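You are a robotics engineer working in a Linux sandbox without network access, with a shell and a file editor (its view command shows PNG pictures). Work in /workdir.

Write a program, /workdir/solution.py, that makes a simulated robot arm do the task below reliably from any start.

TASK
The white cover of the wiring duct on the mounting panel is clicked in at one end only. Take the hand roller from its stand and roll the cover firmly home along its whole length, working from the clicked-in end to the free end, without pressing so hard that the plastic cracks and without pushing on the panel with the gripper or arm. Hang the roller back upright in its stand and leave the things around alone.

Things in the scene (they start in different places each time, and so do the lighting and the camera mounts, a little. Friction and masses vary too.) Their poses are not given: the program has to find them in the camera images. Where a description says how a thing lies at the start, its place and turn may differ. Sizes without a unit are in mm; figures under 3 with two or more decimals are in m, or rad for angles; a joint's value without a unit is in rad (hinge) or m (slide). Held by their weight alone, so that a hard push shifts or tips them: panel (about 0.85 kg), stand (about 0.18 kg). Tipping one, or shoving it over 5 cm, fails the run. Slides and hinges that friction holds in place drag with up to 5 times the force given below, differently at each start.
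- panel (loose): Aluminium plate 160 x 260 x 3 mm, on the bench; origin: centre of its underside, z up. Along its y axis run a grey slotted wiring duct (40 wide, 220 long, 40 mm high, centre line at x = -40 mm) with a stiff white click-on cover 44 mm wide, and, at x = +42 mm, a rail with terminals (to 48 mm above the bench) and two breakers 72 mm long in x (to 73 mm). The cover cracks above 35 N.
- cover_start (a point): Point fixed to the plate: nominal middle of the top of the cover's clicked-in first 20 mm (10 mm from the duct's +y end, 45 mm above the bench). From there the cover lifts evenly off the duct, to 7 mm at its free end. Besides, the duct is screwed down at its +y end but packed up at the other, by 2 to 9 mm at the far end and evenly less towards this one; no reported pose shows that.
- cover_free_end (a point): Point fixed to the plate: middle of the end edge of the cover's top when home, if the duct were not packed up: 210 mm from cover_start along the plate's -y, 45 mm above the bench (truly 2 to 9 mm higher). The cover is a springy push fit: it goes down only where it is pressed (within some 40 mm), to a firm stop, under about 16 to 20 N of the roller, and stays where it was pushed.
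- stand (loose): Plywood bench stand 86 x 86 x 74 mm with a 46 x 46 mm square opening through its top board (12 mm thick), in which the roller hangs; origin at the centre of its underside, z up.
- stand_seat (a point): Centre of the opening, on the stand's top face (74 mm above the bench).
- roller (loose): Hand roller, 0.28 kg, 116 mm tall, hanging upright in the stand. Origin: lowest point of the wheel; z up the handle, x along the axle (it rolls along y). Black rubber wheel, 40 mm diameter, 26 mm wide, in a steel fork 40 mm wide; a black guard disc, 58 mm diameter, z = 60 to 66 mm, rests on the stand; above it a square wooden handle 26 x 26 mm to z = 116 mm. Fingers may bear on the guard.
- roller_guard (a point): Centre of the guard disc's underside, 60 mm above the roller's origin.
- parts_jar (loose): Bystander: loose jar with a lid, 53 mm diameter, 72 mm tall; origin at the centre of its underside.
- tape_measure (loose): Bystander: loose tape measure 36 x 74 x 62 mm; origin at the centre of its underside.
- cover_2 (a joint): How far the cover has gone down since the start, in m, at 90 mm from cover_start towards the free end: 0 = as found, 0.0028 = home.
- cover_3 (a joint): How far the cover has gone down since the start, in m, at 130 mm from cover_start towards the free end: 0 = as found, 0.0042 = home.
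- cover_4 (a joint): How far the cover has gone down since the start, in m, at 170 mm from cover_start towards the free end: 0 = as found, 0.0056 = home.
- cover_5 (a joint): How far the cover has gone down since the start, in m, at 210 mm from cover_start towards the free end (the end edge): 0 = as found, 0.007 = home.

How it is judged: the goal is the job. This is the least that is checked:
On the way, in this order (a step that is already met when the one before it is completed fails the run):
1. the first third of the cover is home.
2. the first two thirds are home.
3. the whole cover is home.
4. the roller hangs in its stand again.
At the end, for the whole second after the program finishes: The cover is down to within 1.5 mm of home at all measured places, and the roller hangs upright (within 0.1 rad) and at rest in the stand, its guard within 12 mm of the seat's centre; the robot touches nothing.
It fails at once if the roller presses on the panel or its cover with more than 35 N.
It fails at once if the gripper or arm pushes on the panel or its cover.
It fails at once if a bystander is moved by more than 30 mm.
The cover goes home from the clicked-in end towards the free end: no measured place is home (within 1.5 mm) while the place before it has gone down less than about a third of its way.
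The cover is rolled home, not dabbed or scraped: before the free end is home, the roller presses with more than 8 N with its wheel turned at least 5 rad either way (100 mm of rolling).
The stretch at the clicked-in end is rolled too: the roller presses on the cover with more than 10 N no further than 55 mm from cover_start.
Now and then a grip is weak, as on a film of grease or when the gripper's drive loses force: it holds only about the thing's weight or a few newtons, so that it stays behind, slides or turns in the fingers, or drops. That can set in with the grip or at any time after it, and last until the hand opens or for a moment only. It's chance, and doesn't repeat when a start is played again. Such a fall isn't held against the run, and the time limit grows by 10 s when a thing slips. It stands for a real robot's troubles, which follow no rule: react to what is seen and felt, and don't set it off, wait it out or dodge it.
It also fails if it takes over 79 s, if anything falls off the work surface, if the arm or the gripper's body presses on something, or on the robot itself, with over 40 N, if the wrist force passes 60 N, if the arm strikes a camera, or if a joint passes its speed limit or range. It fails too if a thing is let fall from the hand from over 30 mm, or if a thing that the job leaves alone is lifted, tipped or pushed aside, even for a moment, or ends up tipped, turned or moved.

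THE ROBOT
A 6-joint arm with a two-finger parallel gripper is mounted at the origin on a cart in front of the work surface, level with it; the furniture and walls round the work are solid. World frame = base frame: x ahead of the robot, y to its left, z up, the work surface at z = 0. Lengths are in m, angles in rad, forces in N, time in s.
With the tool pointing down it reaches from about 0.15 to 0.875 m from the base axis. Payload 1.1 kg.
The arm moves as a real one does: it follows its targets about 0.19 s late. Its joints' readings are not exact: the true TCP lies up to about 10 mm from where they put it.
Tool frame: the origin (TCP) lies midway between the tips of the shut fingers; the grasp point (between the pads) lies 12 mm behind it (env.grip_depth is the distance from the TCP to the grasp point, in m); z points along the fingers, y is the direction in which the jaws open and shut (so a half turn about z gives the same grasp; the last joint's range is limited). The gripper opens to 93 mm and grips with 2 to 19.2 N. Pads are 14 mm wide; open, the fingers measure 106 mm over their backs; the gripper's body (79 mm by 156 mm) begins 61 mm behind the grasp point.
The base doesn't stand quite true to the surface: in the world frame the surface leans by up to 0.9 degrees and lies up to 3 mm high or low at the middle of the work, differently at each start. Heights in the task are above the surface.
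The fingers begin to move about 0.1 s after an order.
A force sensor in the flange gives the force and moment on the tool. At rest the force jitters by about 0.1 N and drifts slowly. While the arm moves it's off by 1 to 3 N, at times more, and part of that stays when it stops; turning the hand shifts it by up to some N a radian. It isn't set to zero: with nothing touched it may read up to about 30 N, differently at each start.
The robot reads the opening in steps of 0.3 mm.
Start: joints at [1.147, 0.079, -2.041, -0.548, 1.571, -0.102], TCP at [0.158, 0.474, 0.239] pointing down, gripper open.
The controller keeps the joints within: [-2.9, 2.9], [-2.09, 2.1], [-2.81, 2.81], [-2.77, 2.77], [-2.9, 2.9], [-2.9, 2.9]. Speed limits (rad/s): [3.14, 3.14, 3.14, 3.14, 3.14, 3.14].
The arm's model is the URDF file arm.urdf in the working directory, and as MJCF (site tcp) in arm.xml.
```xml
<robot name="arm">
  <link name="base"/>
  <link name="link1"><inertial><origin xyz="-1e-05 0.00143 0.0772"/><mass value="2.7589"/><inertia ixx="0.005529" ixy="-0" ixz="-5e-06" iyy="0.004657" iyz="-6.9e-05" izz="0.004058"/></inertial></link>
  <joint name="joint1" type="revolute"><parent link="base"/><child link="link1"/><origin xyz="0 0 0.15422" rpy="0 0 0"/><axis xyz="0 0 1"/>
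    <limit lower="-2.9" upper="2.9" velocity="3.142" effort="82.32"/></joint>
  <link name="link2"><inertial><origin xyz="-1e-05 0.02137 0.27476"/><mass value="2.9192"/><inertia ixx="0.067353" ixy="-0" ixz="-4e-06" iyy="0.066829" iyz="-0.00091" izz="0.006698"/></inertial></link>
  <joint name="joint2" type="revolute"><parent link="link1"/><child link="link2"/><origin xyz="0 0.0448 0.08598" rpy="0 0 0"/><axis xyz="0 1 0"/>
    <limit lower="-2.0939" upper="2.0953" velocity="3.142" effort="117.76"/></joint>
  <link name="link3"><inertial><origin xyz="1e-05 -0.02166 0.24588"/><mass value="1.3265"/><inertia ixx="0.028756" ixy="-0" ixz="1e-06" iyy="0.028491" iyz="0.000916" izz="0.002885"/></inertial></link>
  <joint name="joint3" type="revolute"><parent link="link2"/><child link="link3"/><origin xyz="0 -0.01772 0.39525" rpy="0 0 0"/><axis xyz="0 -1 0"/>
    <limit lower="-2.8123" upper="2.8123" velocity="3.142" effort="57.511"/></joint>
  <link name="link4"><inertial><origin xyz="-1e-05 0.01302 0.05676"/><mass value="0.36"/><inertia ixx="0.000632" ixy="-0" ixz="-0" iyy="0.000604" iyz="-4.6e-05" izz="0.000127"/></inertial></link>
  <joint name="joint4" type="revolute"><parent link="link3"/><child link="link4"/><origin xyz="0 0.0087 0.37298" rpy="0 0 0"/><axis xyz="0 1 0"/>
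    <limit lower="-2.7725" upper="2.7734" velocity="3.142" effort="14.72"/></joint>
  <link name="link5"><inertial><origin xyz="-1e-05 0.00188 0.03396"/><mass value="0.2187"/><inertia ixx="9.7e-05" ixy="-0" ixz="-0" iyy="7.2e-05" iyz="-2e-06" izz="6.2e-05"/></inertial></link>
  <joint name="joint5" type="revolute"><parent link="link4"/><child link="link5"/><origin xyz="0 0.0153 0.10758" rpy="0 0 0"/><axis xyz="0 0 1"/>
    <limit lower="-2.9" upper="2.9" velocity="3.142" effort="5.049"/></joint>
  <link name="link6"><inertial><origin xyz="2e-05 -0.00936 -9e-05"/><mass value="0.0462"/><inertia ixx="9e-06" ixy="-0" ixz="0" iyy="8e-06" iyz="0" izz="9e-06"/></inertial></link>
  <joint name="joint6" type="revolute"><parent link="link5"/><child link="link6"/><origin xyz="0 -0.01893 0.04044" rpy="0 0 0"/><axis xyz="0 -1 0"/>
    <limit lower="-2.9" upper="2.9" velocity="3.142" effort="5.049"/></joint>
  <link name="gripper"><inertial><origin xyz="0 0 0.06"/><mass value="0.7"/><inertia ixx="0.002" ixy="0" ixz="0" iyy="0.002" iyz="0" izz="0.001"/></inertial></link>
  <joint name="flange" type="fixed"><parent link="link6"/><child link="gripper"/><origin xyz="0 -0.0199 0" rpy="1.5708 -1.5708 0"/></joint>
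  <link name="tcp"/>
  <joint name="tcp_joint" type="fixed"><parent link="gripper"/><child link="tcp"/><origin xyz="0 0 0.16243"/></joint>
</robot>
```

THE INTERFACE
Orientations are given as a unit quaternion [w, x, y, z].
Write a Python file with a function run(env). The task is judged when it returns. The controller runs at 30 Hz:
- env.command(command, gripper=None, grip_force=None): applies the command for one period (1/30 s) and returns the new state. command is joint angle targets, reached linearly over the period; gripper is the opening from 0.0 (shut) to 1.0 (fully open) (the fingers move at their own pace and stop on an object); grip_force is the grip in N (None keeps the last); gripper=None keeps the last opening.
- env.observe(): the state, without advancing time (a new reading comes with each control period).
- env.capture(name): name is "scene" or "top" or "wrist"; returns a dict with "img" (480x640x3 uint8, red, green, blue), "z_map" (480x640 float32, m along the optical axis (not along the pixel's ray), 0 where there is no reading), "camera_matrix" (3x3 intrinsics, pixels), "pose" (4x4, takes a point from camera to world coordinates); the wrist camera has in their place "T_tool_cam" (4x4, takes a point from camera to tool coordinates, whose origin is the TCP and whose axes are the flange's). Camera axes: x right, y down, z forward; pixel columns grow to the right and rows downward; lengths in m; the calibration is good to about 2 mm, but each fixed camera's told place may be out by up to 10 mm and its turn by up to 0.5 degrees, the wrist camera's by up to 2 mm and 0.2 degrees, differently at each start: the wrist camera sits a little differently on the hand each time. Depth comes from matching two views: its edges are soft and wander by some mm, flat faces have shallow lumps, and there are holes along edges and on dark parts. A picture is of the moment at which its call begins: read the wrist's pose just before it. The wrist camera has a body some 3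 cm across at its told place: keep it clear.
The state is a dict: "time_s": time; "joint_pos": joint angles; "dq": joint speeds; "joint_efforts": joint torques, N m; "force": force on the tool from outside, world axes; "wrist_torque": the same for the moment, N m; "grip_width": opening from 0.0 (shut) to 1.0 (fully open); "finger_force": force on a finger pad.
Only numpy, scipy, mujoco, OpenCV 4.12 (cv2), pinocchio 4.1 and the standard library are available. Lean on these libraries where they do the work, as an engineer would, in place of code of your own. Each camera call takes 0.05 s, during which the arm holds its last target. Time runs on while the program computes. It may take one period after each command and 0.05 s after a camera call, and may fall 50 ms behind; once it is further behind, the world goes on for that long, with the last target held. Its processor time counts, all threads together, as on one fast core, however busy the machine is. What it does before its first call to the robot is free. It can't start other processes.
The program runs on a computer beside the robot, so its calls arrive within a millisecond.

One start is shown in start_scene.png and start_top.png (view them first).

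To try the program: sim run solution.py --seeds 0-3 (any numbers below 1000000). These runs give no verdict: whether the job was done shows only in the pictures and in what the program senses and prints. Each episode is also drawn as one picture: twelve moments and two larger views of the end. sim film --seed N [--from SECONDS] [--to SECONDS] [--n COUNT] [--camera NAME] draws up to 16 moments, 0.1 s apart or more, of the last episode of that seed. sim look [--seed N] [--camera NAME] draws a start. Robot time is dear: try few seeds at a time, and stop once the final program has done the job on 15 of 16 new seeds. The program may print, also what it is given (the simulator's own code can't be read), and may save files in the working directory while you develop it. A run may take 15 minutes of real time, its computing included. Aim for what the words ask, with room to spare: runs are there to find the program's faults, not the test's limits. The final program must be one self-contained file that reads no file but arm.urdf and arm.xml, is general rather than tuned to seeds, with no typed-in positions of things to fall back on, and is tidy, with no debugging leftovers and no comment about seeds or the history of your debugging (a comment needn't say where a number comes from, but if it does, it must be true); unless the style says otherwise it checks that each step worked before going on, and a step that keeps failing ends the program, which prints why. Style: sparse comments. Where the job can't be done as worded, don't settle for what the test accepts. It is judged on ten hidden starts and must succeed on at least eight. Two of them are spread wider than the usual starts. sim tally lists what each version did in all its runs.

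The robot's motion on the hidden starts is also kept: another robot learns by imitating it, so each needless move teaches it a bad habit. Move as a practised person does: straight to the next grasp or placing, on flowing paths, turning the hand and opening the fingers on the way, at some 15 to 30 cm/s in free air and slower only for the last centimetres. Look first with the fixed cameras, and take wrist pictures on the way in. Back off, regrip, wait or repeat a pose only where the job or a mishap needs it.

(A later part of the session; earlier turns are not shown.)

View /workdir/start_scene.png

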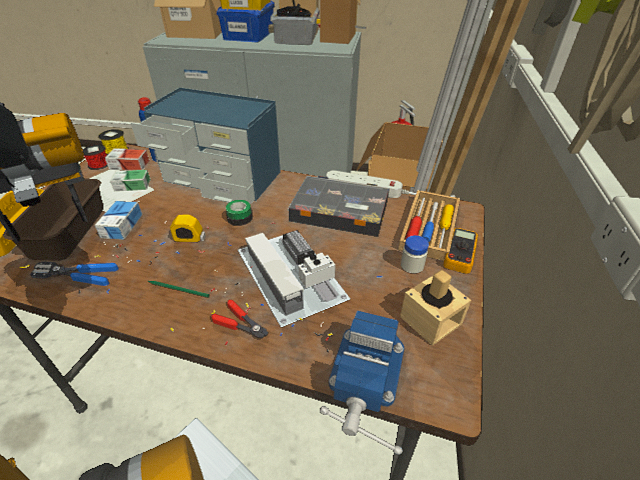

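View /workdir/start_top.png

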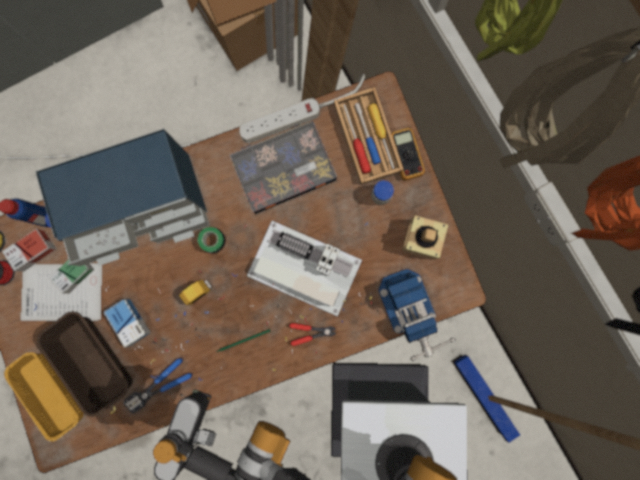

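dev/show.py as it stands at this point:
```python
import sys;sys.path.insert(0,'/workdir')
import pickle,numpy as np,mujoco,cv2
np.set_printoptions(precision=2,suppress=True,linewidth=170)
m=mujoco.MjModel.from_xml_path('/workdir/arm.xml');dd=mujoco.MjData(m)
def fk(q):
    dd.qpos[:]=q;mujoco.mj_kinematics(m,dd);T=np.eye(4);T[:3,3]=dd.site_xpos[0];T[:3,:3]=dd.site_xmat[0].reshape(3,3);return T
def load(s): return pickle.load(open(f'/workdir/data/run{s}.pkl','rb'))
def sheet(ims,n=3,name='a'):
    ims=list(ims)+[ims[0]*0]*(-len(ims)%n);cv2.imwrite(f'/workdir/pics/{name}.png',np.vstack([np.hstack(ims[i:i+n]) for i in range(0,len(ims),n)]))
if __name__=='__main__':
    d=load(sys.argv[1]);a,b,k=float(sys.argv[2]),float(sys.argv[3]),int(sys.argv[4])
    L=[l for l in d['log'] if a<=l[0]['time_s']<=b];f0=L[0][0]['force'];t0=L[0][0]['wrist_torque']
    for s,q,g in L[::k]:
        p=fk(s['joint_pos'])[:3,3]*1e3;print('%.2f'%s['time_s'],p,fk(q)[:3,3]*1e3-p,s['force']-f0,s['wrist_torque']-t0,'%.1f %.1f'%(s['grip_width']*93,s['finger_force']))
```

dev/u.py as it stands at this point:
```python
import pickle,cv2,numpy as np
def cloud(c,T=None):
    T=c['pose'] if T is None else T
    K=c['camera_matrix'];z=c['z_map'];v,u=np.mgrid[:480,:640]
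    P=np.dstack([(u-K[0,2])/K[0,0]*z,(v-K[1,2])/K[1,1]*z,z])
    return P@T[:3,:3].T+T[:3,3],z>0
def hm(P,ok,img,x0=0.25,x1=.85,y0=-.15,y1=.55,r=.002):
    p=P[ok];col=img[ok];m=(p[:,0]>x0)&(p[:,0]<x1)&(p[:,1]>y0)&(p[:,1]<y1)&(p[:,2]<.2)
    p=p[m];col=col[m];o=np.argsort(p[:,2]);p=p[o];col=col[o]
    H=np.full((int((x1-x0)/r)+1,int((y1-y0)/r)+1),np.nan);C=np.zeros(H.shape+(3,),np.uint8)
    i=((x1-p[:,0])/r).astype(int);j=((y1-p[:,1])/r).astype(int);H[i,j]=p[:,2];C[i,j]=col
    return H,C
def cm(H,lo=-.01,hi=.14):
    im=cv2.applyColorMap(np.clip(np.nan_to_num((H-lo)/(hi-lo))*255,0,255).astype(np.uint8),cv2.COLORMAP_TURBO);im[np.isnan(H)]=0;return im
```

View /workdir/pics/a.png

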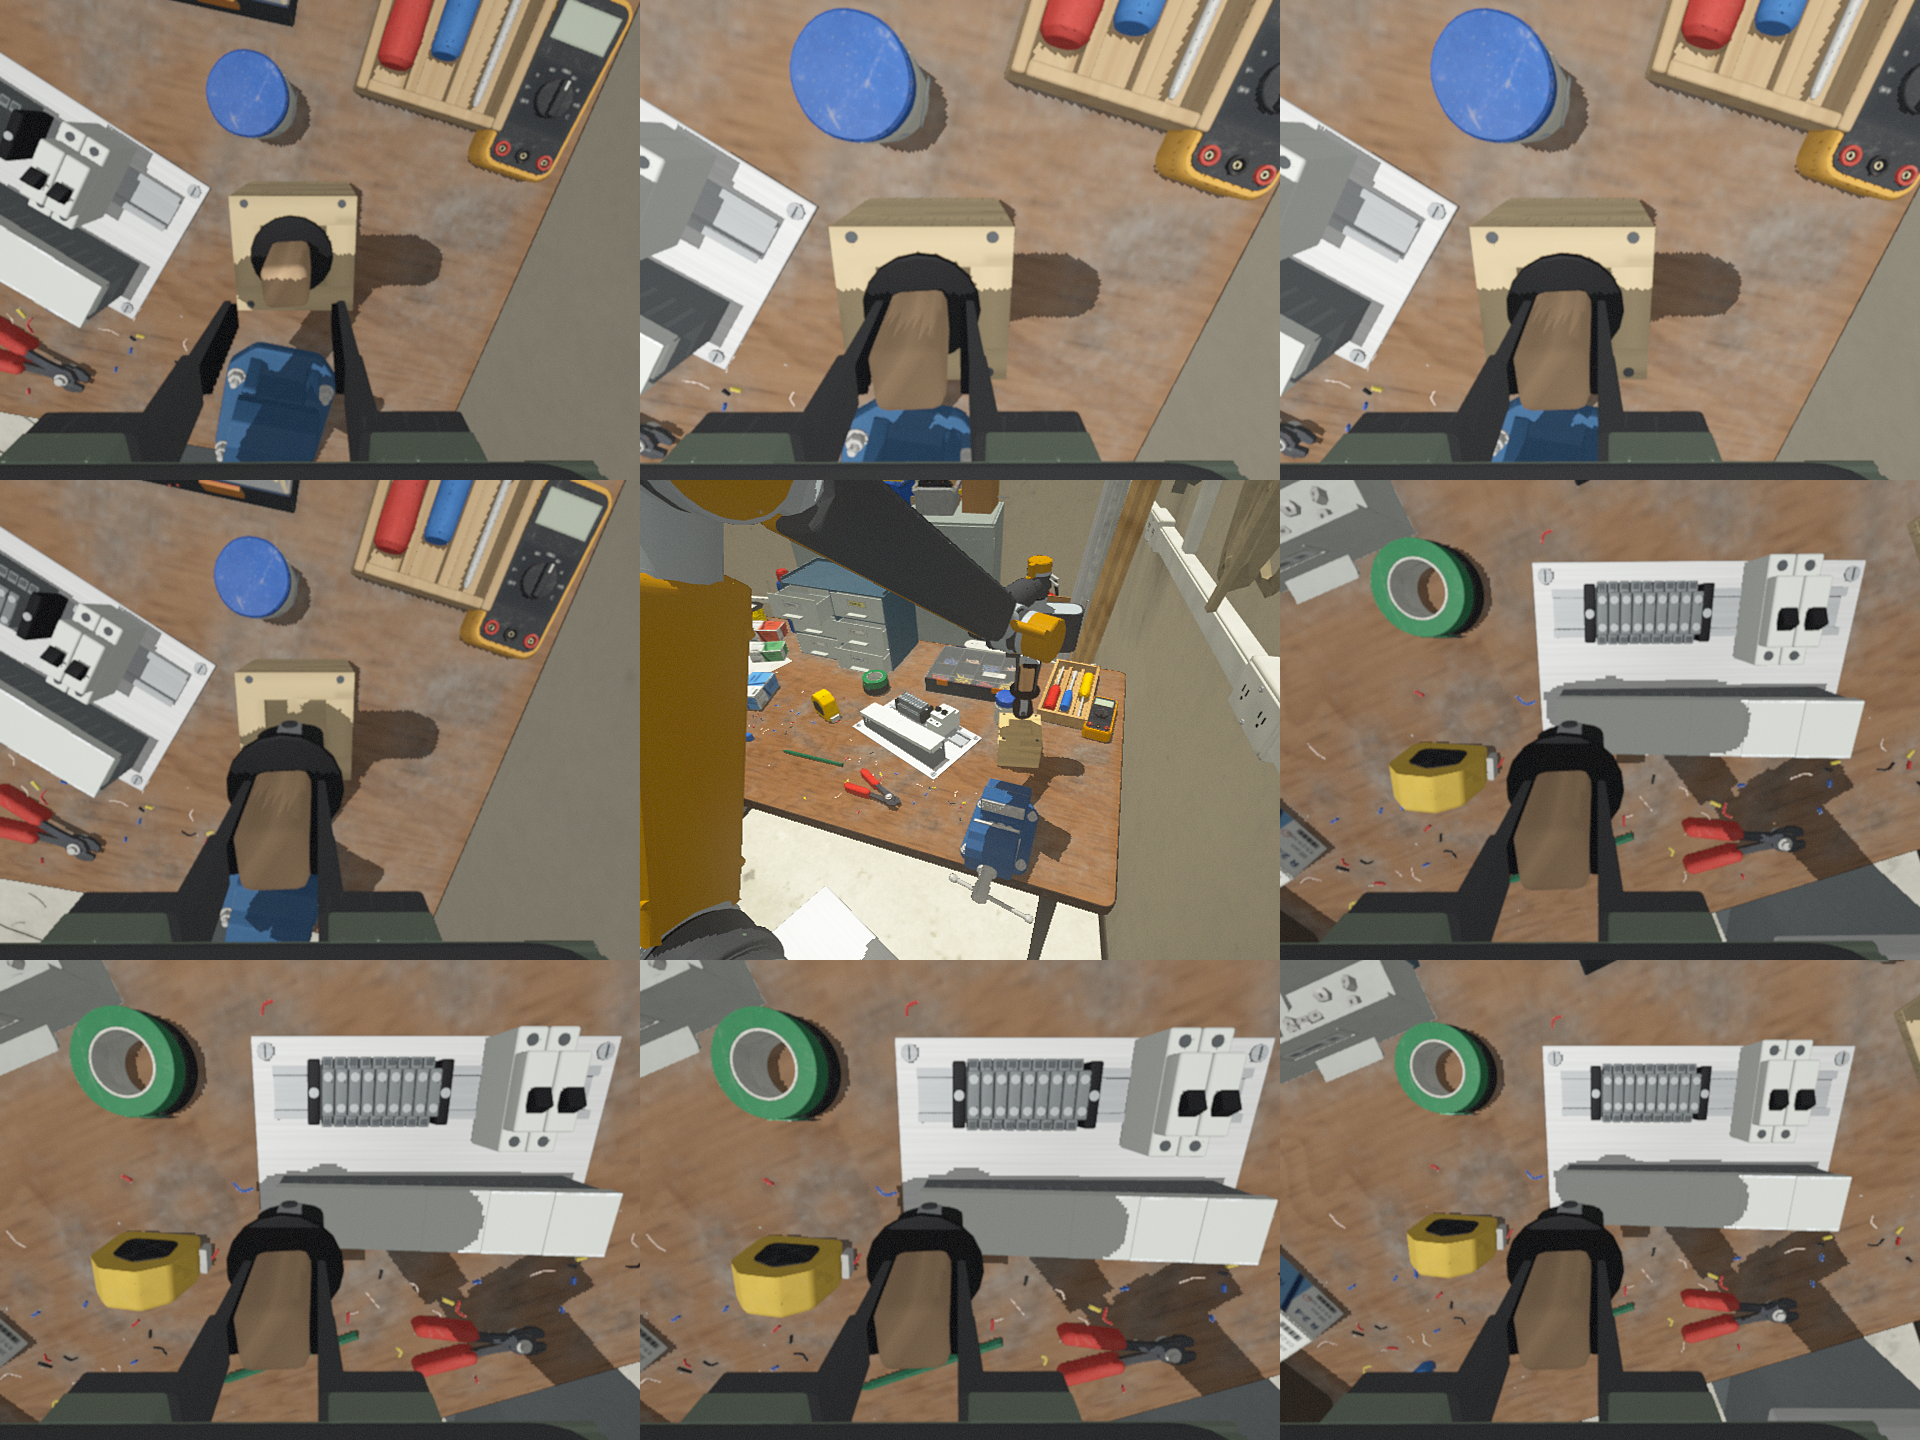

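```bash
cd /workdir/dev; cat > v5.py <<'E'
from show import *
from u import cm,cloud
d=load(0);ims=[]
for i in (5,6,9):
    n,s,c=d['shots'][i];P,ok=cloud(c,c['T_tool_cam'])
    ims.append(cv2.resize(cm(np.where(ok,P[...,2],np.nan),-.06,.07)[220:440,170:390],(600,600),interpolation=0))
for i in (5,6,9):
    n,s,c=d['shots'][i];P,ok=cloud(c,c['T_tool_cam'])
    im=np.zeros((600,600,3),np.uint8);k=ok&(abs(P[...,1])<.008);p=P[k]
    for g in range(0,600,40):cv2.line(im,(g+20,0),(g+20,600),(50,50,50));cv2.line(im,(0,g+20),(600,g+20),(50,50,50))
    cv2.rectangle(im,(300-52,100),(352,300),(0,0,255));cv2.rectangle(im,(300-116,300),(416,324),(0,0,255))
    for a in p: cv2.circle(im,(int(300+a[0]*4000),int(300+a[2]*4000)),0,(255,255,255))
    ims.append(im)
for i in (5,6,9): ims.append(cv2.resize(np.uint8(255*(d['shots'][i][2]['img'][220:440,170:390,::-1]/255)**.6),(600,600),interpolation=2))
sheet(ims)
E
python3 v5.py
```

View /workdir/pics/a.png

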